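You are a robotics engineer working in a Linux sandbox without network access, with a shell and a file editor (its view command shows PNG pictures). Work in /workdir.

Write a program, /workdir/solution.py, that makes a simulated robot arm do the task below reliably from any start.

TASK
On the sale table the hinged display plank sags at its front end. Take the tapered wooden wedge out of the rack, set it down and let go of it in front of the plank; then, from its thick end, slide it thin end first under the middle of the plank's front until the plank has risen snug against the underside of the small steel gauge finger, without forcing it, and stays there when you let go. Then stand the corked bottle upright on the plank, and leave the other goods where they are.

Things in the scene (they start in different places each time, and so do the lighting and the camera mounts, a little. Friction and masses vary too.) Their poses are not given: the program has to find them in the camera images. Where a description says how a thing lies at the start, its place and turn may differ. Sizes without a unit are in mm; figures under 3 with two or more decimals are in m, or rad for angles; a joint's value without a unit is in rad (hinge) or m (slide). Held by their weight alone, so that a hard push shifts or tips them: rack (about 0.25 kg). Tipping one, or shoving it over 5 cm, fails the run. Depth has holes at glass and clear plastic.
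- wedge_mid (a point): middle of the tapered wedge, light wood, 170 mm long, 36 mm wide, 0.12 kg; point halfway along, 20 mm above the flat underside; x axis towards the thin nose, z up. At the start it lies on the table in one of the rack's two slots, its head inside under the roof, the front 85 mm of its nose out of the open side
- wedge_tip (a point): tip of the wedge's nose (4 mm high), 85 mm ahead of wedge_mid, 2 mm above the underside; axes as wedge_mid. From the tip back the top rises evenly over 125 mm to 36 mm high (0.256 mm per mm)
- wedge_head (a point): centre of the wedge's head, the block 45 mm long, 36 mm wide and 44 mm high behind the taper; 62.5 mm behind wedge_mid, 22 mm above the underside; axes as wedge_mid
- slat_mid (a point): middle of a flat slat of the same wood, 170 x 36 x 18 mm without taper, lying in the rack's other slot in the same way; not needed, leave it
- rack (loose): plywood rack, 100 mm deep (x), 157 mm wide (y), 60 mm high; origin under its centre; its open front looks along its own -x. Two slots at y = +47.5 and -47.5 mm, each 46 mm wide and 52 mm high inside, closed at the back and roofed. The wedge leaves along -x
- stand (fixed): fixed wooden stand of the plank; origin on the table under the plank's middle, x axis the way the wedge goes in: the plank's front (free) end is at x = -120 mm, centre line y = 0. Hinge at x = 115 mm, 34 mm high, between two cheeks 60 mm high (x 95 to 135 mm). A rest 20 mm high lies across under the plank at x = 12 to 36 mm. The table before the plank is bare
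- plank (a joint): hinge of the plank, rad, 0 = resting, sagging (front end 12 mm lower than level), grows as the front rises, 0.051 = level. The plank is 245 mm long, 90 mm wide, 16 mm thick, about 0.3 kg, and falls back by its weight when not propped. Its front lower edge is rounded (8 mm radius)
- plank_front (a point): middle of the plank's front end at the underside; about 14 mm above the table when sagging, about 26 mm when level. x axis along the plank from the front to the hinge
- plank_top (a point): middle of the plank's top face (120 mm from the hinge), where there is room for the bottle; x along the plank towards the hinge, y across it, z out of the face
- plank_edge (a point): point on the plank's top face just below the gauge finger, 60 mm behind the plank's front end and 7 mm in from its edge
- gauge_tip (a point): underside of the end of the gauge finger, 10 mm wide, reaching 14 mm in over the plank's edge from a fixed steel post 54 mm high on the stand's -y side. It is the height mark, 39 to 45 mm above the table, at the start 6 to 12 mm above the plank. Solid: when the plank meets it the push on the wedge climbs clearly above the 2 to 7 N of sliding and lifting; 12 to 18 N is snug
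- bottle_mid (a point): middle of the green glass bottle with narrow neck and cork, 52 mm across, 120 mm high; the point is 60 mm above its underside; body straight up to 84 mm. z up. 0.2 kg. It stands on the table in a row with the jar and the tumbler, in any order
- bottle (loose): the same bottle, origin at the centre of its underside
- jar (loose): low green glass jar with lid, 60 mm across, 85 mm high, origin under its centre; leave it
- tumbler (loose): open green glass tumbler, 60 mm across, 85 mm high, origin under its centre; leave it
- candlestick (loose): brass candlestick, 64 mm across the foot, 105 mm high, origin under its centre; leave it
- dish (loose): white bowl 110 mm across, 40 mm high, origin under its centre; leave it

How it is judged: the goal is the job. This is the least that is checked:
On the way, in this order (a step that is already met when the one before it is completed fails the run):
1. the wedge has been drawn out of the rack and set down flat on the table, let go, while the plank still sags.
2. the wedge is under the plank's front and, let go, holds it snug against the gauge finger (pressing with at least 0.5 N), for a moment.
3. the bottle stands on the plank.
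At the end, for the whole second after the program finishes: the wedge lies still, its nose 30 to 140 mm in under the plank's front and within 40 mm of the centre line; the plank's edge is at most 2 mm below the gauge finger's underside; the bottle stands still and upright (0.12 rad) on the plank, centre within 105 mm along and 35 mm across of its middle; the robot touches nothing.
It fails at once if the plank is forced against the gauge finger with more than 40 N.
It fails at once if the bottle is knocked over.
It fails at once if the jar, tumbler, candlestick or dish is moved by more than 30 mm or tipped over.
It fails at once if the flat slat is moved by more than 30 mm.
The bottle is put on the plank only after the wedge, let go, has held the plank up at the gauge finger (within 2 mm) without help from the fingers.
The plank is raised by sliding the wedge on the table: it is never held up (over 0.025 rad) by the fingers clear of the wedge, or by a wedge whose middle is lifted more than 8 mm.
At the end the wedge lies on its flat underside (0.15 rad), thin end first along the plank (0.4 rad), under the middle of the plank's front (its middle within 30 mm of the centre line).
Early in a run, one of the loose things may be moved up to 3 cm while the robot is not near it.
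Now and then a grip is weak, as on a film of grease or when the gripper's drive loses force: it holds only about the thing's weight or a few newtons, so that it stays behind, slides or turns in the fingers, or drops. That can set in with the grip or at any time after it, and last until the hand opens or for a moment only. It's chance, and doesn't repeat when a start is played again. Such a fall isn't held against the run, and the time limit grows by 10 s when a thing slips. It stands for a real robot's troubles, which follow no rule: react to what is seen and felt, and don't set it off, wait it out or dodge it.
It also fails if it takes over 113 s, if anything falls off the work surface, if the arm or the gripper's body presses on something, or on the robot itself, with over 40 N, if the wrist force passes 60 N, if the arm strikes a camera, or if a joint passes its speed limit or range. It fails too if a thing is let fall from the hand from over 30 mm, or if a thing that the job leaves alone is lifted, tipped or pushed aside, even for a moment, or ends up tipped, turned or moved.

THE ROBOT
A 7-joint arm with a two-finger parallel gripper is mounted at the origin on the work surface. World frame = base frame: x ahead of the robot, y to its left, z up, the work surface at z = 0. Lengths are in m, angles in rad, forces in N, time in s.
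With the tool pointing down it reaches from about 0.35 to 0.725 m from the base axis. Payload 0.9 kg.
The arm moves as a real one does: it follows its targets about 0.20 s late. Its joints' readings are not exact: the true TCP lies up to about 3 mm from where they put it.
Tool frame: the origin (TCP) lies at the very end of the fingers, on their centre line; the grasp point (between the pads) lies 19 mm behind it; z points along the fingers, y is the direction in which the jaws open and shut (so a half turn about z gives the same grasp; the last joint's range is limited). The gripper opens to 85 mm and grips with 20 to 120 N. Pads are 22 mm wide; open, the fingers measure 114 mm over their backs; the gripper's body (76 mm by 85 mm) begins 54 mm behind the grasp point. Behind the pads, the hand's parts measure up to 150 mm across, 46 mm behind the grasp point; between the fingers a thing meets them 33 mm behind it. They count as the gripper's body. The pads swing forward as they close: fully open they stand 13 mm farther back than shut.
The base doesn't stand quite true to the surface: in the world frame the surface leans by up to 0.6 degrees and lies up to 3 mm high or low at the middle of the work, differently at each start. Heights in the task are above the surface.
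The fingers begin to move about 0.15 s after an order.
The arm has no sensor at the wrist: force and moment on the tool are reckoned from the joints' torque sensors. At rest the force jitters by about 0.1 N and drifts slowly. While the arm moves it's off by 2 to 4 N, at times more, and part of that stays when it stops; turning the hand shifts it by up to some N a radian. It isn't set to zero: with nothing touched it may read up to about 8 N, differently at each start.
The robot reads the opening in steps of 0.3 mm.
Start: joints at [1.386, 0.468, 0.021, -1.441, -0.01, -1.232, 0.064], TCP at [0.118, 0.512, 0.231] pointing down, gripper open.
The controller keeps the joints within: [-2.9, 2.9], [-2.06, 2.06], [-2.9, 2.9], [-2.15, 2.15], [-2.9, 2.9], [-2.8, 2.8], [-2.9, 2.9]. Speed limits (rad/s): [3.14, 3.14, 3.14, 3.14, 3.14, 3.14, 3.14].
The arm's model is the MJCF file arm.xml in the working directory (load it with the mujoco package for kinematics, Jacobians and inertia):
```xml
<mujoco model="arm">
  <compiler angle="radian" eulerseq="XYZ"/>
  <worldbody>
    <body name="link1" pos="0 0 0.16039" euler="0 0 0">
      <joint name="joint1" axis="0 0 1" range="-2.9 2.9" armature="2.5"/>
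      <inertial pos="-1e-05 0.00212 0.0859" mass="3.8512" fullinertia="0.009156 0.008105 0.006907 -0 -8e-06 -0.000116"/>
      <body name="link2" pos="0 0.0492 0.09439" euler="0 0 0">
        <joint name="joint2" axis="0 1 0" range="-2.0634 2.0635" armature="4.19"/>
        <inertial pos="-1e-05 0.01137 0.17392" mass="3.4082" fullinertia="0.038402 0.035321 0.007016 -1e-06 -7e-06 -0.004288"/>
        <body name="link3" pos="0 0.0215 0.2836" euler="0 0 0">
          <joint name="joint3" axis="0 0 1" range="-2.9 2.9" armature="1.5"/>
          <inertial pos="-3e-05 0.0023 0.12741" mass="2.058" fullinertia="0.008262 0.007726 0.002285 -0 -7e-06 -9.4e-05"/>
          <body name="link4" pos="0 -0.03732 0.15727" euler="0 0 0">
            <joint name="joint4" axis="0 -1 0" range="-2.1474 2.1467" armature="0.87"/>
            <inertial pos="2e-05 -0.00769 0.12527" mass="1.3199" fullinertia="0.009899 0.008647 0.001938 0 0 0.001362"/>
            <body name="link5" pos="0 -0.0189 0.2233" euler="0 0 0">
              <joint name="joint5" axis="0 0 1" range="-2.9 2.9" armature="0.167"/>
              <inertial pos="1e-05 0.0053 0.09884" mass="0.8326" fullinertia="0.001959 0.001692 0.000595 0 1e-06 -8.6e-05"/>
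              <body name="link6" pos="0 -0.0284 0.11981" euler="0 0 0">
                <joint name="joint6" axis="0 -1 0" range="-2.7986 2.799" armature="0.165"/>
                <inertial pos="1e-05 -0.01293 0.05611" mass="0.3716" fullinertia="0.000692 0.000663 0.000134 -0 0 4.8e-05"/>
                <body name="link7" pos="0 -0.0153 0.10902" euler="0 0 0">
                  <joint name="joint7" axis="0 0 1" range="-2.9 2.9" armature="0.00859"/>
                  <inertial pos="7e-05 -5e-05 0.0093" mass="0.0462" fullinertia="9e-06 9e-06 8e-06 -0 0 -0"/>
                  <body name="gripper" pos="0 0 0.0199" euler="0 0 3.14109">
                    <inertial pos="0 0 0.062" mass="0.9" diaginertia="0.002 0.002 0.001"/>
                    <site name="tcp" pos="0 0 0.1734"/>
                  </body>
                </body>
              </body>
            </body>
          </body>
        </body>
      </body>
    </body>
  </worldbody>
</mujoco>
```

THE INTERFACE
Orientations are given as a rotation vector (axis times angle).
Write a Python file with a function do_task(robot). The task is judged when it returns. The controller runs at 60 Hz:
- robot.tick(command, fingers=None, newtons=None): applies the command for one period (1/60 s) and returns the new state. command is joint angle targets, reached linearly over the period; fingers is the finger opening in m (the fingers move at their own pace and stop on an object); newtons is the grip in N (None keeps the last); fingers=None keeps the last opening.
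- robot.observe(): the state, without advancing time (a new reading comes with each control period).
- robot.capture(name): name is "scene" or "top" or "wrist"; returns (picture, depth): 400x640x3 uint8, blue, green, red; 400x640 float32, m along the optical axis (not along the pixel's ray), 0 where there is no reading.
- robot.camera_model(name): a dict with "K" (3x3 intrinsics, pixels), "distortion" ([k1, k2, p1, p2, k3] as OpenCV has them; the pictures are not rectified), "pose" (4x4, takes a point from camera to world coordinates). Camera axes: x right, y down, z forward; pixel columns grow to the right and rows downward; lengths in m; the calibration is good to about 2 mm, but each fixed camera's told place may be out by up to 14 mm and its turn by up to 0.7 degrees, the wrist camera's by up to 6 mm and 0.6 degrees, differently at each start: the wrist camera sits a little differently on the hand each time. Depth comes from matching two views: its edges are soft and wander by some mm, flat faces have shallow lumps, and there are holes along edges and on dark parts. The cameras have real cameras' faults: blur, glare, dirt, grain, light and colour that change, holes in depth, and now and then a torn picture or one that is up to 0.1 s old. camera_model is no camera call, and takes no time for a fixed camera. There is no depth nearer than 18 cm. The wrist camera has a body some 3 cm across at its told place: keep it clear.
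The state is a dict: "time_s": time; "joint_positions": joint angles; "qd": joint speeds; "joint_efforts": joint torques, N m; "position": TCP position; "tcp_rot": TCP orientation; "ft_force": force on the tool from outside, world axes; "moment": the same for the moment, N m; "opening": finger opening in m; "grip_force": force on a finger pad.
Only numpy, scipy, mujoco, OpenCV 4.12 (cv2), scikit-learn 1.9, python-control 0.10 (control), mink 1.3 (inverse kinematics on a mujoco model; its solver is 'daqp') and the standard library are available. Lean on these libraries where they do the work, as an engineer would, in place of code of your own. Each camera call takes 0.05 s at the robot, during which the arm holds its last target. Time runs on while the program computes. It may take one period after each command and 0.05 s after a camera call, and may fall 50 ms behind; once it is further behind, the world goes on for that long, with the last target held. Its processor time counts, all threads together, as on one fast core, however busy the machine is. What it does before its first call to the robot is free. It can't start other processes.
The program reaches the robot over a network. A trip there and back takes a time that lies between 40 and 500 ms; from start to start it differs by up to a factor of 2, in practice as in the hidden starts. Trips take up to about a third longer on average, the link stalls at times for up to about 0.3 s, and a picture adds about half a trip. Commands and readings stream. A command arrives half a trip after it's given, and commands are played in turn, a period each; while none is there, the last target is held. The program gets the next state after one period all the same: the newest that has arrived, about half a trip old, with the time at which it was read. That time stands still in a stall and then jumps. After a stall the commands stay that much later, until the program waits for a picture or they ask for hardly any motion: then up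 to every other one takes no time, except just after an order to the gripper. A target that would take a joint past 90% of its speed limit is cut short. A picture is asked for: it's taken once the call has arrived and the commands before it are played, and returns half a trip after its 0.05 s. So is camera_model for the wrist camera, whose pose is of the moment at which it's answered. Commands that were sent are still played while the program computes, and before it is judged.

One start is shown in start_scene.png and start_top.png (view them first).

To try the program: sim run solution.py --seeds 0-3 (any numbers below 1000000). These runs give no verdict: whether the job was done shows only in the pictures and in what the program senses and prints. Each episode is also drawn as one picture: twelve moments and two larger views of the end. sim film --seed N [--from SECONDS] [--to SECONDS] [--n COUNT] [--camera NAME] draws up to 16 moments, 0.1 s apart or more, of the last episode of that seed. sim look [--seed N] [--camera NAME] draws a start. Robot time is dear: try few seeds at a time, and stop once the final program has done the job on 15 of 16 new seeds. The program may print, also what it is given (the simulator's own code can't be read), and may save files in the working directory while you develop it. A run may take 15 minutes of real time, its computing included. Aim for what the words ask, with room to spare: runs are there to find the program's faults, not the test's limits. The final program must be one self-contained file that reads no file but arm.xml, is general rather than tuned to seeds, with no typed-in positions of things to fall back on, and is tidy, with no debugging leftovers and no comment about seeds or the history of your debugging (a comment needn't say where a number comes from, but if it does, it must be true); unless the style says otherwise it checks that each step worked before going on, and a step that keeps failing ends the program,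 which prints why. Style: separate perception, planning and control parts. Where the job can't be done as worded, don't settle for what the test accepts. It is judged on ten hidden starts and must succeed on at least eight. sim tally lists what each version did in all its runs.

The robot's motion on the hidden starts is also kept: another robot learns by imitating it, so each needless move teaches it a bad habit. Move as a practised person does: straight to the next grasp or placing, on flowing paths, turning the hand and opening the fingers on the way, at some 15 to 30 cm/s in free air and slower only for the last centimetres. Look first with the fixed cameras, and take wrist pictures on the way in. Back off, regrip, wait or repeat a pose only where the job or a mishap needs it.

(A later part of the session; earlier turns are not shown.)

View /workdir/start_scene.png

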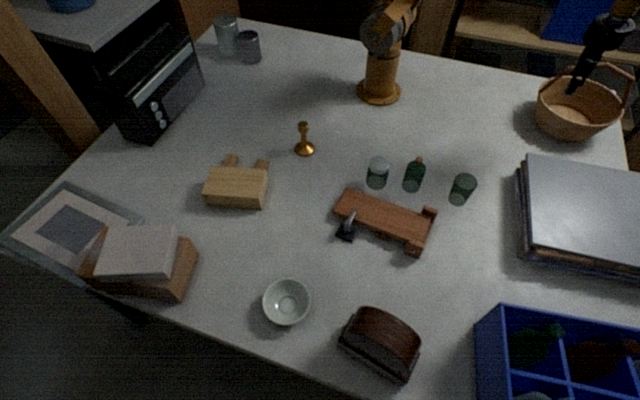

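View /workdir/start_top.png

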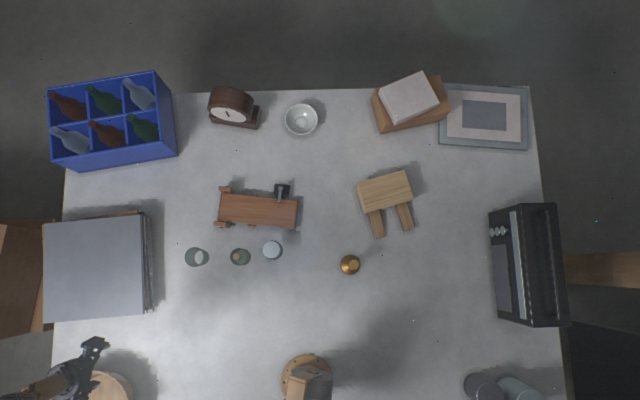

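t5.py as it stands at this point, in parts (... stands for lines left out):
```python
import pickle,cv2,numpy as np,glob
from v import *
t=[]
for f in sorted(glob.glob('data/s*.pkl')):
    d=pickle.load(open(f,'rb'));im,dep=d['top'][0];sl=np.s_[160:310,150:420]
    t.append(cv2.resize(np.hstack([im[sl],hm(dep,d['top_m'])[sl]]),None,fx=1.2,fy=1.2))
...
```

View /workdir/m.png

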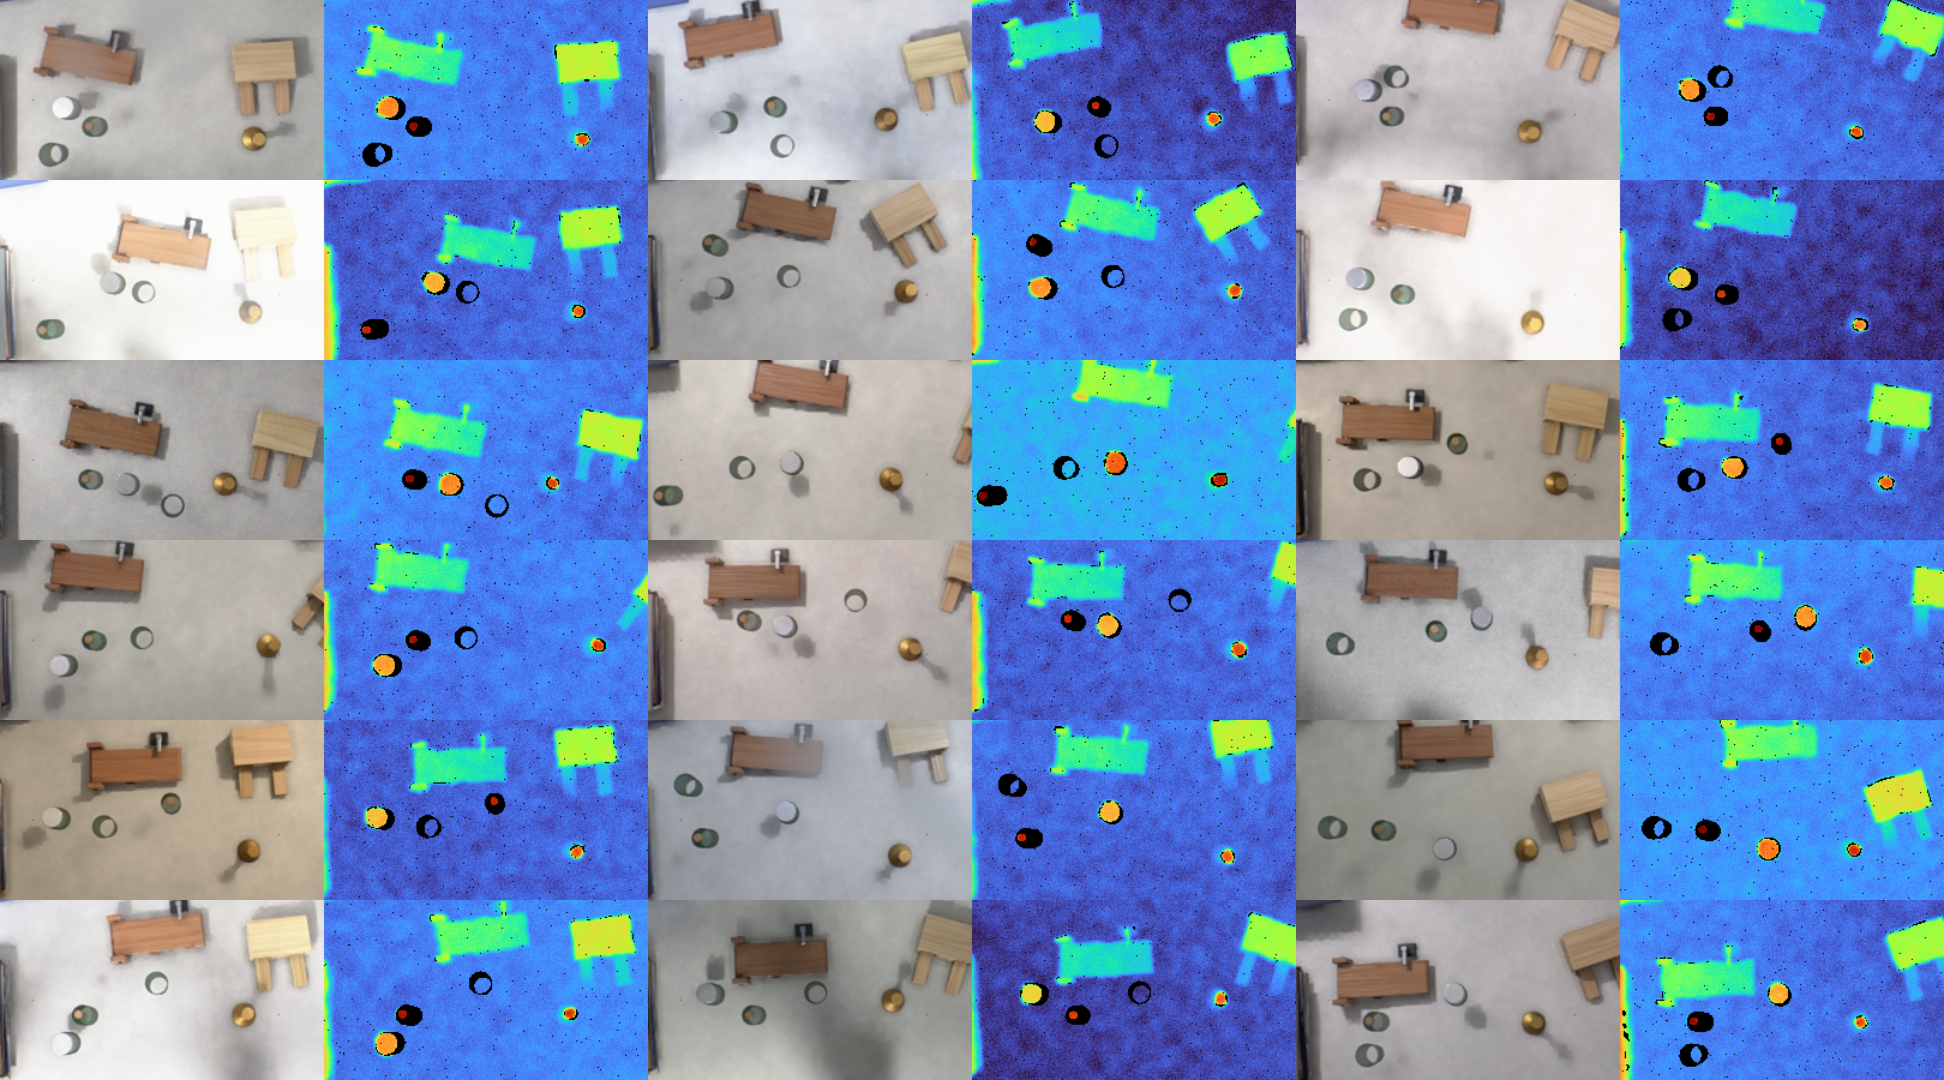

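```bash
cd /workdir; cat > p0_common.py <<'E'
"""Prop a sagging plank with a wedge, then stand a bottle on it.

The file has four parts: perception (pictures to poses), planning (poses to
collision-free paths), control (paths to joint targets) and the job, which
strings the steps together and checks each of them.

Conventions: metres, radians, newtons. A place is (x, y, yaw) on the table. A
pose is (x, y, height above the table, yaw, pitch, roll). Frames:
  hand   origin at the TCP, z up along the fingers, x towards the wrist camera
  wedge  origin under the tip, x towards the head
  rack   origin under its centre, x into the slots
  lane   origin under the middle of the plank's front, x away from the plank
so a hand that holds or pushes the wedge has the wedge's yaw.
"""
import functools
import itertools
from collections import deque, namedtuple
from dataclasses import dataclass, field

import cv2
import mink
import mujoco
import numpy as np
from scipy.optimize import least_squares
from scipy.spatial.transform import Rotation

cv2.setNumThreads(1)


class StepFailed(Exception):
    """A step of the job cannot be completed."""


# =============================================================================
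# The things and their geometry
# =============================================================================

# A shape is a list of blocks: x from, x to, y from, y to, top at each end of x.
WEDGE = [(0, .125, -.018, .018, .004, .036), (.125, .170, -.018, .018, .044, .044)]
SLAT = [(0, .170, -.018, .018, .018, .018)]
RACK = [(-.05, .05, -.0785, .0785, .060, .060)]
PLANK = [(-.245, 0, -.045, .045, .0425, .030)]
CHEEKS = [(-.255, -.215, .046, .060, .060, .060), (-.255, -.215, -.060, -.046, .060, .060)]
GAUGE = [(-.066, -.054, .031, .080, .054, .054), (-.086, -.034, .052, .102, .010, .010)]

WEDGE_LENGTH, WEDGE_WIDTH, WEDGE_SLOPE = .170, .036, .256
RACK_MOUTH, SLOT_Y, SLOT_WIDTH, NOSE_OUT = -.05, .0475, .046, .085
HINGE_X, GAUGE_X, PLANK_MIDDLE_X = -.235, -.060, -.115
PLANK_LEVEL_TOP, PLANK_RADIUS = .042, .008
GAUGE_RANGE, GAUGE_THICKNESS = (.039, .045), .008
BOTTLE_HEIGHT, BOTTLE_RADIUS, BOTTLE_SHOULDER = .120, .026, .084


def wrap(angle):
    return (angle + np.pi) % (2 * np.pi) - np.pi


def from_frame(frame, local):
    """Points (x, y) or places (x, y, yaw) given in a frame, in its parent's."""
    out = np.array(local, float)
    c, s = np.cos(frame[2]), np.sin(frame[2])
    out[..., :2] = out[..., :2] @ [[c, s], [-s, c]] + frame[:2]
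    out[..., 2:] += frame[2]
    return out


def to_frame(frame, outer):
    """The inverse of from_frame."""
    out = np.array(outer, float)
    c, s = np.cos(frame[2]), np.sin(frame[2])
    out[..., :2] = (out[..., :2] - frame[:2]) @ [[c, -s], [s, c]]
    out[..., 2:] = wrap(out[..., 2:] - frame[2])
    return out


def pose_at(place, height, pitch=0., roll=0.):
    """Poses above places."""
    x, y, yaw = np.moveaxis(np.asarray(place, float), -1, 0)
    return np.stack(np.broadcast_arrays(x, y, height, yaw, pitch, roll), -1)


def rotation_of(poses):
    return Rotation.from_euler("ZYX", poses[..., 3:]).as_matrix()


@dataclass
class Scene:
    """What is known of the table, as places and (x, y) points."""
    lane: np.ndarray
    rack: np.ndarray
    wedge: np.ndarray
    slat: np.ndarray
    bottle: np.ndarray
    glasses: list
    candlestick: np.ndarray
    clutter: list = field(default_factory=list)  # (place, half x, half y, radius, height)
    gauge_height: float = float(np.mean(GAUGE_RANGE))

    def shift(self, offset):
        """Move everything by a common (x, y) offset."""
        for item in [self.lane, self.rack, self.wedge, self.slat, self.bottle, self.candlestick,
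                     *self.glasses, *(c[0] for c in self.clutter)]:
            if item is not None:
                item[:2] += offset

    def raised_top(self, x):
        """Height of the plank's top at lane x when it touches the gauge."""
        return PLANK_LEVEL_TOP + (self.gauge_height - PLANK_LEVEL_TOP) * (x - HINGE_X) / (GAUGE_X - HINGE_X)

    def snug_depth(self, skew=0.):
        """How far the wedge's tip is past the plank's front when the plank meets the gauge."""
        edge_centre = self.raised_top(-PLANK_RADIUS) - PLANK_RADIUS
        under_centre = edge_centre - PLANK_RADIUS * np.hypot(1, WEDGE_SLOPE)
        return ((under_centre - WEDGE[0][4]) / WEDGE_SLOPE + PLANK_RADIUS / np.cos(skew)
                - WEDGE_WIDTH / 2 * abs(np.tan(skew)))

    def wedge_in_rack(self):
        """Length of the wedge that is under the rack's roof; negative once it is out."""
        x, y = to_frame(self.rack, from_frame(self.wedge, (WEDGE_LENGTH, 0)))
        return x - RACK_MOUTH if abs(y) < RACK[0][3] and x < RACK[0][1] else -np.inf


E
cat > p1_perception.py <<'E'
# =============================================================================
# Perception
# =============================================================================

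class Camera:
    """A camera's lens: pixels to rays and back."""

    def __init__(self, model):
        self.K, self.distortion, self.pose = (np.array(model[k], float) for k in ("K", "distortion", "pose"))
        coarse = np.dstack(np.meshgrid(np.arange(-4, 648, 8) - .5, np.arange(-4, 408, 8) - .5))
        rays = self.rays_at(coarse.reshape(-1, 2)).reshape(*coarse.shape[:2], 3).astype(np.float32)
        self.rays = cv2.resize(rays, None, fx=8, fy=8)[8:408, 8:648]

    def rays_at(self, pixels):
        flat = cv2.undistortPoints(np.array(pixels, float).reshape(-1, 1, 2), self.K, self.distortion)
        return np.c_[flat[:, 0], np.ones(len(flat))]

    def pixels_of(self, points):
        """Pixels of points given in the camera's frame."""
        flat = points[..., :2] / points[..., 2:]
        r2 = (flat ** 2).sum(-1, keepdims=True)
        k1, k2, _, _, k3 = self.distortion
        return flat * (1 + r2 * (k1 + r2 * (k2 + r2 * k3))) * np.diag(self.K)[:2] + self.K[:2, 2]


class WristMount:
    """The wrist camera's pose in the tool frame, corrected by where it sees the open fingertips."""

    # Tool-frame position of the tips' silhouette: near corner, inner edges, and their depth.
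    TIP_X, TIP_Y, TIP_Z = .0092, .0431, -.013

    def __init__(self, camera, tool_pose):
        self.camera = camera
        self.told = np.linalg.inv(tool_pose) @ camera.pose
        self.shifts = []

    @property
    def pose(self):
        pose = self.told.copy()
        if self.shifts:
            pose[:3, 3] += np.median(self.shifts, axis=0)
        return pose

    def _expected(self, shift):
        """Columns of the two inner edges and rows of the two tips."""
        points = np.array([(-.007, -self.TIP_Y, self.TIP_Z), (-.007, self.TIP_Y, self.TIP_Z),
                           (self.TIP_X, -self.TIP_Y, self.TIP_Z), (self.TIP_X, self.TIP_Y, self.TIP_Z)])
        px = self.camera.pixels_of((points - self.told[:3, 3] - shift) @ self.told[:3, :3])
        return np.r_[px[:2, 0], px[2:, 1]]

    def calibrate(self, picture):
        """Use a picture taken with the fingers fully open, unless its edges make no sense."""
        grey = cv2.GaussianBlur(cv2.medianBlur(picture, 3).mean(2, dtype=np.float32), (0, 0), 1)
        across, down = cv2.Sobel(grey, cv2.CV_32F, 1, 0), cv2.Sobel(grey, cv2.CV_32F, 0, 1)
        left, right, row, _ = self._expected(np.zeros(3)).astype(int)
        for _ in range(2):
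            rows = slice(row + 28, row + 42)
            edges = [strongest(across[rows].mean(0), left, 28), strongest(-across[rows].mean(0), right, 28)]
            left, right = np.array(edges).astype(int)
            edges += [strongest(-down[:, columns].mean(1), row, 28)
                      for columns in (slice(left - 24, left - 10), slice(right + 6, right + 20))]
            row = int(np.mean(edges[2:]))
        fit = least_squares(lambda shift: self._expected(shift) - edges, np.zeros(3), x_scale=.001)
        if np.abs(fit.fun).max() < 2.5 and np.abs(fit.x).max() < .010:
            self.shifts.append(fit.x)


def strongest(profile, centre, reach):
    """Sub-pixel position of a profile's peak near centre."""
    start = int(np.clip(centre - reach, 1, len(profile) - 3))
    i = start + int(np.argmax(profile[start:min(int(centre + reach), len(profile) - 1)]))
    a, b, c = profile[i - 1:i + 2]
    return i + np.clip((a - c) / (2 * min(a - 2 * b + c, -1e-6)), -1, 1)


class View:
    """A depth picture as positions on the table and heights above it (NaN in holes)."""

    def __init__(self, depth, camera, pose):
        self.camera, self.pose = camera, pose
        points = (camera.rays * depth[..., None]).reshape(-1, 3) @ pose[:3, :3].T.astype(np.float32)
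        points = (points + pose[:3, 3].astype(np.float32)).reshape(*depth.shape, 3)
        self.hole = depth <= 0
        self.xy = points[..., :2]
        self.in_reach = ~self.hole & (points[..., 0] > .15) & (np.hypot(points[..., 0], points[..., 1]) < .9)
        table = points[::4, ::4][self.in_reach[::4, ::4]].astype(float)
        table = table[np.abs(table[:, 2]) < .035]
        if len(table) < 300:
            raise StepFailed("the table is not in view")
        basis = np.c_[table[:, :2], np.ones(len(table))]
        self.plane = np.array([0, 0, np.percentile(table[:, 2], 35)])
        for band in (.012, .008, .005, .004, .003):
            near = np.abs(table[:, 2] - basis @ self.plane) < band
            self.plane = np.linalg.lstsq(basis[near], table[near, 2], rcond=None)[0]
        self.centre = table[near, :2].mean(0)
        a, b, c = self.plane.astype(np.float32)
        self.height = np.where(self.hole, np.nan, points[..., 2] - a * points[..., 0] - b * points[..., 1] - c)

    def blobs(self, low, high, least=20):
        """Connected patches between two heights, each as (positions, heights)."""
        mask = self.in_reach & (self.height > low) & (self.height < high)
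        solid = cv2.morphologyEx(cv2.medianBlur(mask.astype(np.uint8), 3), cv2.MORPH_OPEN, np.ones((3, 3), np.uint8))
        _, labels, stats, _ = cv2.connectedComponentsWithStats(solid)
        for label, (u, v, w, h, area) in enumerate(stats):
            if label and area >= least:
                box = np.s_[v:v + h, u:u + w]
                inside = (labels[box] == label) & mask[box]
                yield self.xy[box][inside], self.height[box][inside]

    def around(self, point, radius):
        """Positions and heights of the readings near a point."""
        near = ~self.hole & (np.abs(self.xy[..., 0] - point[0]) < radius) & (np.abs(self.xy[..., 1] - point[1]) < radius)
        xy, height = self.xy[near], self.height[near]
        near = np.hypot(*(xy - point[:2]).T) < radius
        return xy[near], height[near]

    def pixels_of(self, xy, height):
        z = xy @ self.plane[:2] + self.plane[2] + height
        world = np.concatenate([xy, z[..., None]], -1)
        return self.camera.pixels_of((world - self.pose[:3, 3]) @ self.pose[:3, :3])


class Table:
    """The table's plane in the robot's frame, from all views so far.

    Any view gives a rough slope; only the wrist camera gives a good height.
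    """

    def __init__(self):
        self.rows, self.values = [np.array([0, 0, 1.]) / .02], [0.]
        self.plane = np.zeros(3)

    def add(self, view, from_wrist):
        self.rows += list(np.eye(3)[:2] / .006)
        self.values += list(view.plane[:2] / .006)
        if from_wrist:
            row = np.r_[view.centre, 1] / .0005
            self.rows.append(row)
            self.values.append(row @ view.plane)
        self.plane = np.linalg.lstsq(np.array(self.rows), np.array(self.values), rcond=None)[0]

    def z(self, xy):
        return xy[..., :2] @ self.plane[:2] + self.plane[2]


def inside(shape, xy, margin=0.):
    """Which points, given in the shape's frame, are over it."""
    x, y = xy.T
    return np.any([(x > x0 - margin) & (x < x1 + margin) & (y > y0 - margin) & (y < y1 + margin)
                   for x0, x1, y0, y1, _, _ in shape], axis=0)


def shape_height(shape, xy, softness):
    """The shape's height over points in its frame, with edges blurred by softness."""
    x, y = xy.T
    height = 0.
    for i, (x0, x1, y0, y1, top0, top1) in enumerate(shape):
        cover = (np.clip(.5 + np.minimum(x - x0, x1 - x) / softness, 0, 1)
                 * np.clip(.5 + np.minimum(y - y0, y1 - y) / softness, 0, 1))
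        height = height + cover * np.interp(x, (x0, x1), (top0, top1))
    return height


Fit = namedtuple("Fit", "place match seen")


def fit_shape(view, shape, guess, others=(), softness=(.016, .005)):
    """Slide and turn a shape to match a view, ignoring the readings on other (shape, place)s.

    The match is the share of the readings on the shape that have its height.
    """
    xy, height = view.around(from_frame(guess, ((shape[0][0] + shape[0][1]) / 2, 0)), .19)
    use = inside(shape, to_frame(guess, xy), softness[0] + .012) & (height < np.max(np.array(shape)[:, 4:]) + .008)
    xy, height = xy[use], height[use]
    for other, place in others:
        use = ~inside(other, to_frame(place, xy), .004)
        xy, height = xy[use], height[use]
    step = 1 + len(xy) // 3000
    xy, height = xy[::step], height[::step]
    if len(xy) < 100:
        return Fit(guess, 0., 0)
    place = np.array(guess, float)
    for soft in softness:
        place = least_squares(lambda p: shape_height(shape, to_frame(p, xy), soft) - height, place,
                              loss="soft_l1", f_scale=.003, x_scale=(.001, .001, .01), xtol=1e-4, max_nfev=12).x
    local = to_frame(place, xy)
    on = inside(shape, local, -.004)
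    errors = np.abs(shape_height(shape, local[on], .001) - height[on])
    return Fit(np.r_[place[:2], wrap(place[2])], np.mean(errors < .004) if on.any() else 0., on.sum() * step)


def outline(xy):
    """The smallest rectangle round points: its centre with the yaw of its long side, length, width."""
    centre, (a, b), degrees = cv2.minAreaRect(np.float32(xy * 1000))
    return np.r_[np.array(centre) / 1000, np.radians(degrees + 90 * (a < b))], max(a, b) / 1000, min(a, b) / 1000


def find_lane(view):
    """The stand, by its sloping plank."""
    fits = []
    for xy, _ in view.blobs(.022, .048, least=300):
        frame, length, width = outline(xy)
        if .21 < length < .30 and .07 < width < .17:
            fits += [fit_shape(view, PLANK + CHEEKS, from_frame(frame + (0, 0, turn), (.125, 0, 0)))
                     for turn in (0, np.pi)]
    best = max(fits, key=lambda fit: fit.match, default=None)
    return best.place if best and best.match > .55 else None


def slot_place(rack, side):
    """Where a piece lies in the rack at the start."""
    return from_frame(rack, (RACK_MOUTH - NOSE_OUT, side * SLOT_Y, 0))


def find_rack(view):
    """The rack, by its roof and the two noses that stick out of it."""
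    noses = [(RACK_MOUTH - NOSE_OUT, RACK_MOUTH, y - .018, y + .018, .011, .022) for y in (SLOT_Y, -SLOT_Y)]
    found = []
    for xy, _ in view.blobs(.050, .070, least=300):
        frame, length, width = outline(xy)
        if .135 < length < .18 and .08 < width < .125:
            fit = fit_shape(view, RACK, frame + (0, 0, np.pi / 2))
            xy, height = view.around(fit.place, .16)
            for place in (fit.place, fit.place + (0, 0, np.pi)):
                on = height[inside(noses, to_frame(place, xy))]
                found.append((fit.match * np.mean((on > .005) & (on < .03)) if len(on) else 0, place))
    score, place = max(found, key=lambda item: item[0], default=(0, None))
    return np.r_[place[:2], wrap(place[2])] if score > .4 else None


def find_pieces(view, rack):
    """Fits of the wedge and of the slat in their slots: only the wedge's nose slopes."""
    xy, height = view.around(rack, .16)
    slopes = {}
    for side in (1, -1):
        local = to_frame(slot_place(rack, side), xy)
        on = inside([(.008, .072, -.012, .012, 0, 0)], local) & (height < .035)
        slopes[side] = np.polyfit(local[on, 0], height[on], 1)[0] if on.sum() > 20 else WEDGE_SLOPE / 2
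    side = max(slopes, key=slopes.get)
    return [fit_shape(view, shape, slot_place(rack, s), [(RACK, rack)], (.008, .002))
            for shape, s in ((WEDGE, side), (SLAT, -side))]


def find_wedge(view, scene):
    """The wedge lying flat anywhere in a view, first tried where it is expected."""
    others = [(RACK, scene.rack), (SLAT, scene.slat), (PLANK + GAUGE, scene.lane)]

    def guesses():
        yield scene.wedge
        for xy, height in view.blobs(.007, .05, least=100):
            free = ~np.any([inside(shape, to_frame(place, xy), .004) for shape, place in others], axis=0)
            if free.sum() > 100:
                frame, length, width = outline(xy[free])
                if .06 < length < .19 and .025 < width < .06:
                    local = to_frame(frame, xy[free])[:, 0]
                    frame[2] += np.pi * (np.polyfit(local, height[free], 1)[0] < 0)
                    low_end = np.percentile(height[free], 5)
                    yield from_frame(frame, (-length / 2 - (low_end - .006) / WEDGE_SLOPE, 0, 0))

    for guess in guesses():
        fit = fit_shape(view, WEDGE, guess, others, (.016, .006, .002))
        if fit.match > .8 and fit.seen > 200:
            return fit.place
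    return None


def find_cork(view, near, radius, base=0.):
    """Position of the cork of a bottle that stands at the height base, or None."""
    top = base + BOTTLE_HEIGHT
    corks = []
    for xy, height in view.blobs(top - .010, top + .012, least=8):
        face = xy[height > np.percentile(height, 80) - .005]
        centre, size = cv2.minEnclosingCircle(np.float32(face * 1000))
        corks += [np.array(centre) / 1000] if 4 < size < 16 else []
    return min((c for c in corks if np.hypot(*(c - near[:2])) < radius),
               key=lambda c: np.hypot(*(c - near[:2])), default=None)


def find_glassware(view):
    """The bottle and the other glass things, from above: round walls that leave holes in the depth."""
    glass = (view.hole | ((view.height > .07) & (view.height < .135))).astype(np.uint8)
    v, u = np.nonzero(cv2.blur(glass.astype(np.float32), (23, 23)) > .17)
    rays = view.camera.rays[v, u] @ view.pose[:3, :3].T
    origin = view.pose[:3, 3]
    spots = origin[:2] + rays[:, :2] * (view.plane[2] + .042 - origin[2]) / rays[:, 2:]
    spots = spots[(spots[:, 0] > .18) & (np.hypot(*spots.T) < .78)]
    ring = np.exp(2j * np.pi * np.arange(16) / 16).view(float).reshape(-1, 2)

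    def covered(radius, height):
        px = np.rint(view.pixels_of(spots[:, None] + radius * ring, height)).astype(int)
        return glass[px[..., 1].clip(0, 399), px[..., 0].clip(0, 639)].mean(1)

    outside = covered(.046, .042)
    spots, outside = spots[outside < .4], outside[outside < .4]
    score = np.mean([covered(r, h) for r, h in ((.024, .015), (.027, .045), (.027, .075))], axis=0) - outside / 2
    bottle, glasses = None, []
    while len(score) and score.max() > .55:
        distance = np.hypot(*(spots - spots[score.argmax()]).T)
        centre = spots[(distance < .015) & (score > score.max() - .08)].mean(0)
        score = np.where(distance < .05, 0, score)
        xy, height = view.around(centre, .02)
        if np.sum(np.abs(height - BOTTLE_HEIGHT) < .009) >= 8 and bottle is None:
            bottle = xy[height > BOTTLE_HEIGHT - .009].mean(0).astype(float)
        elif np.sum(np.abs(height - .105) < .007) < 30:
            glasses.append(centre)
    return bottle, glasses


def find_candlestick(view):
    """The candlestick, by its cup."""
    for xy, height in view.blobs(.092, .135, least=30):
        frame, length, width = outline(xy)
        if .02 < width and length < .045 and abs(np.percentile(height, 70) - .105) < .007 and np.hypot(*frame[:2]) < .75:
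            return frame[:2]
    return None


def find_clutter(view, scene):
    """Everything else that stands on the table, as upright boxes or cylinders."""
    known = [scene.rack, scene.wedge, scene.slat, from_frame(scene.lane, (PLANK_MIDDLE_X, 0)),
             scene.bottle, scene.candlestick, *scene.glasses]
    clutter = []
    for xy, height in view.blobs(.014, .22, least=60):
        if not any(k is not None and np.hypot(*(xy - k[:2]).T).min() < .035 for k in known):
            frame, length, width = outline(xy)
            centre, radius = cv2.minEnclosingCircle(np.float32(xy * 1000))
            radius, top = radius / 1000, np.percentile(height, 98)
            clutter.append((np.r_[np.array(centre) / 1000, 0], 0, 0, radius, top) if np.pi * radius ** 2 < length * width
                           else (frame, length / 2, width / 2, 0, top))
    return clutter


def read_scene(view):
    """Everything on the table, from the top camera; raises if something needed is not found."""
    lane, rack = find_lane(view), find_rack(view)
    bottle, glasses = find_glassware(view)
    for name, found in (("stand", lane), ("rack", rack), ("bottle", bottle)):
        if found is None:
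            raise StepFailed(f"the {name} is not to be seen")
    wedge, slat = find_pieces(view, rack)
    scene = Scene(lane, rack, wedge.place, slat.place, bottle, glasses, find_candlestick(view))
    scene.clutter = find_clutter(view, scene)
    return scene


def read_gauge(view, lane):
    """Heights of the gauge's underside and of the plank's top below it, or None if hidden."""
    xy, height = view.around(from_frame(lane, (GAUGE_X, .02)), .07)
    local = to_frame(lane, xy)
    finger = height[inside([(GAUGE_X - .004, GAUGE_X + .004, .034, .058, 0, 0)], local) & (height > .043)]
    on = inside([(GAUGE_X - .035, GAUGE_X + .035, -.015, .024, 0, 0)], local)
    if len(finger) < 20 or on.sum() < 200:
        return None
    return np.median(finger) - GAUGE_THICKNESS, np.polyfit(local[on, 0] - GAUGE_X, height[on], 1)[1]


E
cat > t6.py <<'E'
import pickle,glob,time
exec(open('p0_common.py').read()+open('p1_perception.py').read())
np.set_printoptions(precision=4,suppress=True,linewidth=170)
def draw(im,view,sc,k=1):
    im=cv2.resize(im,None,fx=k,fy=k,interpolation=cv2.INTER_CUBIC)
    def pl(xy,h,c): cv2.polylines(im,[np.int32((view.pixels_of(xy,h)+.5)*k*16-8)],True,c,1,cv2.LINE_AA,4)
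    for sh,p,c in [(PLANK+CHEEKS+GAUGE,sc.lane,(255,0,0)),(RACK,sc.rack,(255,0,0)),(WEDGE,sc.wedge,(0,0,255)),(SLAT,sc.slat,(0,255,0))]:
        for x0,x1,y0,y1,a,b in sh: pl(from_frame(p,[(x0,y0),(x1,y0),(x1,y1),(x0,y1)]),np.array([a,b,b,a]),c)
    ring=np.exp(2j*np.pi*np.arange(24)/24).view(float).reshape(-1,2)
    for g in sc.glasses: pl(g+.03*ring,.085,(255,255,0))
    pl(sc.bottle+.01*ring,.12,(0,0,255))
    if sc.candlestick is not None: pl(sc.candlestick+.015*ring,.105,(255,0,255))
    for f,a,b,r,h in sc.clutter: pl(f[:2]+r*ring if r else from_frame(f,[(a,b),(-a,b),(-a,-b),(a,-b)]),h,(0,255,255))
    return im
def T(s):
    T=np.eye(4);T[:3,:3]=Rotation.from_rotvec(s['tcp_rot']).as_matrix();T[:3,3]=s['position'];return T
if __name__=='__main__':
  t=[];S={}
  for f in sorted(glob.glob('data/s*.pkl')):
    d=pickle.load(open(f,'rb'));im,dep=d['top'][0];t0=time.process_time();c=Camera(d['top_m']);v=View(dep,c,c.pose);sc=read_scene(v);t1=time.process_time()
    m=WristMount(Camera(d['wrist_m']),T(d['s']));m.calibrate(d['wrist'][0][0]);S[f]=m.shifts[0]
    print(f,round(t1-t0,2),sc.lane,sc.rack,to_frame(sc.rack,sc.wedge),len(sc.glasses),len(sc.clutter),m.shifts)
    t.append(draw(im,v,sc,2)[200:660,280:960])
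  print(np.mean(list(S.values()),0))
  cv2.imwrite('m.png',cv2.resize(np.vstack([np.hstack(t[i:i+4]) for i in range(0,16,4)]),None,fx=.73,fy=.73,interpolation=cv2.INTER_AREA))
  t=[]
  for s in [0,11,24,45,49]:
    D=pickle.load(open(f'data/w{s}.pkl','rb'));L=[l for l in D['looks'] if l[0]=='wrist']
    c=Camera(D['looks'][1][2]);sc=read_scene(View(D['looks'][1][1][1],c,c.pose))
    wc=Camera(L[0][2]);m=WristMount(wc,T(L[0][3]));m.calibrate(L[0][1][0])
    t0=time.process_time();v=View(L[1][1][1],wc,T(L[1][3])@m.pose);f=fit_shape(v,PLANK,sc.lane,[(GAUGE,sc.lane)],(.03,.008,.002));print(s,f,f.place-sc.lane,read_gauge(v,f.place),time.process_time()-t0)
    sc.shift(f.place[:2]-sc.lane[:2]);sc.lane=f.place;a=draw(L[1][1][0],v,sc)
    t0=time.process_time();v=View(L[2][1][1],wc,T(L[2][3])@m.pose);f=fit_shape(v,RACK,sc.rack,(),(.04,.008,.002));w,sl=find_pieces(v,f.place);print('   ',f,f.place-sc.rack,to_frame(f.place,w.place),w[1:],to_frame(f.place,sl.place),time.process_time()-t0)
    sc.rack=f.place;sc.wedge=w.place;sc.slat=sl.place;t.append(np.hstack([a,draw(L[2][1][0],v,sc)]))
  cv2.imwrite('m0.png',np.vstack(t))
E
OMP_NUM_THREADS=1 python t6.py
```

View /workdir/m.png

View /workdir/m0.png

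```text
data/s0.pkl 0.15 [ 0.5287  0.1316 -1.7758] [ 0.5401 -0.2112  0.0697] [-0.1344 -0.0433 -0.0627] 3 7 [array([ 0.003 , -0.0018,  0.0029])]
data/s1.pkl 0.13 [ 0.6295  0.1821 -1.3885] [ 0.5394 -0.2553  0.2124] [-0.1374  0.0502 -0.0147] 3 5 [array([0.0023, 0.0041, 0.0014])]
data/s10.pkl 0.12 [ 0.6377 -0.0466 -1.7112] [ 0.6173 -0.297  -0.3721] [-0.1302  0.0548 -0.1647] 5 6 [array([ 0.0034,  0.0039, -0.002 ])]
data/s11.pkl 0.14 [ 0.4933 -0.0448 -1.7454] [ 0.56  -0.201  0.121] [-0.1279  0.0485  0.0346] 3 7 [array([ 0.0048, -0.0017, -0.0015])]
data/s15.pkl 0.12 [ 0.5735  0.0268 -1.7587] [ 0.6075 -0.1636  0.5291] [-0.13    0.044   0.0615] 5 4 [array([-0.0013,  0.0055,  0.0047])]
data/s18.pkl 0.13 [ 0.5762  0.0602 -1.7306] [ 0.5183 -0.4832 -0.3993] [-0.1291  0.0532 -0.022 ] 4 6 [array([ 0.0034, -0.0009,  0.0046])]
data/s2.pkl 0.12 [ 0.4971  0.0695 -1.7367] [ 0.5191 -0.2729 -0.2295] [-0.1298 -0.0534  0.0177] 3 7 [array([ 0.0041, -0.0009, -0.0002])]
data/s21.pkl 0.18 [ 0.6441 -0.0391 -1.7389] [ 0.5471 -0.4463 -0.5407] [-0.1313 -0.0554  0.0451] 2 7 [array([-0.0024, -0.0002,  0.0019])]
data/s24.pkl 0.15 [ 0.5199  0.1647 -1.5606] [ 0.5738 -0.2158 -0.1503] [-0.1357 -0.0452  0.0032] 3 8 [array([-0.0048,  0.0046, -0.0012])]
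data/s27.pkl 0.13 [ 0.5958  0.1341 -1.6269] [ 0.5455 -0.4182 -0.6526] [-0.1257 -0.0349 -0.216 ] 4 7 [array([-0.0003, -0.0037, -0.0016])]
data/s3.pkl 0.15 [ 0.5714  0.1124 -1.5542] [ 0.6174 -0.3819 -0.2858] [-0.1317  0.0447  0.0536] 2 7 [array([-0.0009, -0.0002,  0.0037])]
data/s31.pkl 0.16 [ 0.6179  0.0591 -1.5901] [ 0.6069 -0.3848 -0.0664] [-0.1333  0.0456  0.0622] 2 6 [array([-0.0035, -0.0044,  0.0012])]
data/s34.pkl 0.13 [ 0.5864  0.0072 -1.484 ] [ 0.6354 -0.2114  0.1134] [-0.1288  0.0467  0.095 ] 4 5 [array([0.0036, 0.0024, 0.0014])]
data/s39.pkl 0.13 [ 0.6073  0.024  -1.6378] [ 0.6658 -0.2387  0.1783] [-0.1268  0.0476 -0.0215] 3 6 [array([-0.0028, -0.0026,  0.0006])]
data/s42.pkl 0.12 [ 0.6451 -0.0439 -1.4814] [ 0.4924 -0.2659  0.349 ] [-0.1307  0.0546 -0.0856] 5 5 [array([0.0002, 0.0025, 0.0013])]
data/s45.pkl 0.12 [ 0.6329 -0.0425 -1.4468] [ 0.6076 -0.2423  0.1198] [-0.1308  0.0515 -0.0279] 3 6 [array([ 0.003 ,  0.0003, -0.0017])]
data/s46.pkl 0.14 [ 0.5322  0.0166 -1.5261] [ 0.5709 -0.3152 -0.3228] [-0.1335 -0.0507  0.0192] 2 11 [array([-0.0042,  0.0005,  0.0012])]
data/s49.pkl 0.13 [ 0.5054  0.1566 -1.5216] [ 0.5767 -0.2937  0.2857] [-0.1312 -0.0456 -0.061 ] 3 8 [array([-0.0032, -0.0022,  0.0018])]
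[0.0002 0.0003 0.001 ]
0 Fit(place=array([ 0.5155,  0.1322, -1.7659]), match=np.float64(0.9987179487179487), seen=np.int64(28080)) [-0.0143  0.0013  0.003 ] (np.float32(0.044566534), np.float64(0.03315932005306254)) 0.030771631999999993
    Fit(place=array([ 0.5317, -0.2104,  0.0609]), match=np.float64(1.0), seen=np.int64(32592)) [0.0063 0.0006 0.0174] [-0.1357 -0.047   0.01  ] (np.float64(0.9849246231155779), np.int64(2388)) [-0.1376  0.0484  0.0065] 0.06898494700000013
11 Fit(place=array([ 0.5057, -0.0465, -1.7487]), match=np.float64(1.0), seen=np.int64(26771)) [ 0.0104 -0.0021 -0.0075] (np.float32(0.04154421), np.float64(0.03296906782500148)) 0.03286908300000002
    Fit(place=array([ 0.5729, -0.1992,  0.0643]), match=np.float64(1.0), seen=np.int64(35512)) [ 0.0034  0.0038 -0.0206] [-0.1345  0.0438  0.0247] (np.float64(0.9917355371900827), np.int64(2904)) [-0.1348 -0.0509  0.024 ] 0.0732456779999997
24 Fit(place=array([ 0.5305,  0.1492, -1.5571]), match=np.float64(0.998104864181933), seen=np.int64(28494)) [ 0.0113 -0.0153  0.0091] (np.float32(0.04577452), np.float64(0.03285395076026815)) 0.03244983200000018
    Fit(place=array([ 0.5835, -0.2301, -0.153 ]), match=np.float64(1.0), seen=np.int64(34041)) [-0.0031  0.0022  0.0049] [-0.1346 -0.046   0.0014] (np.float64(0.9948822927328557), np.int64(2931)) [-0.1356  0.0504 -0.0205] 0.0725698669999999
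45 Fit(place=array([ 0.6198, -0.0329, -1.4519]), match=np.float64(1.0), seen=np.int64(26676)) [-0.0149  0.0082 -0.0169] (np.float32(0.045592774), np.float64(0.032926610444934105)) 0.033126703000000646
    Fit(place=array([ 0.595 , -0.2306,  0.1089]), match=np.float64(1.0), seen=np.int64(34918)) [ 0.0017  0.0031 -0.0115] [-0.1352  0.0481 -0.0069] (np.float64(0.9883720930232558), np.int64(2580)) [-0.1386 -0.0474  0.0019] 0.07441511800000011
49 Fit(place=array([ 0.4995,  0.1589, -1.5222]), match=np.float64(0.9986586183769283), seen=np.int64(28329)) [-0.006   0.0004  0.0027] (np.float32(0.045481775), np.float64(0.03321609458214478)) 0.030004112000000305
    Fit(place=array([ 0.5778, -0.2897,  0.2839]), match=np.float64(1.0), seen=np.int64(35136)) [ 0.0056  0.003  -0.011 ] [-0.1342 -0.0502  0.034 ] (np.float64(0.994729907773386), np.int64(3036)) [-0.1394  0.046   0.0107] 0.07432854899999963
/workdir/t6.py:6: RuntimeWarning: invalid value encountered in cast
  def pl(xy,h,c): cv2.polylines(im,[np.int32((view.pixels_of(xy,h)+.5)*k*16-8)],True,c,1,cv2.LINE_AA,4)
```

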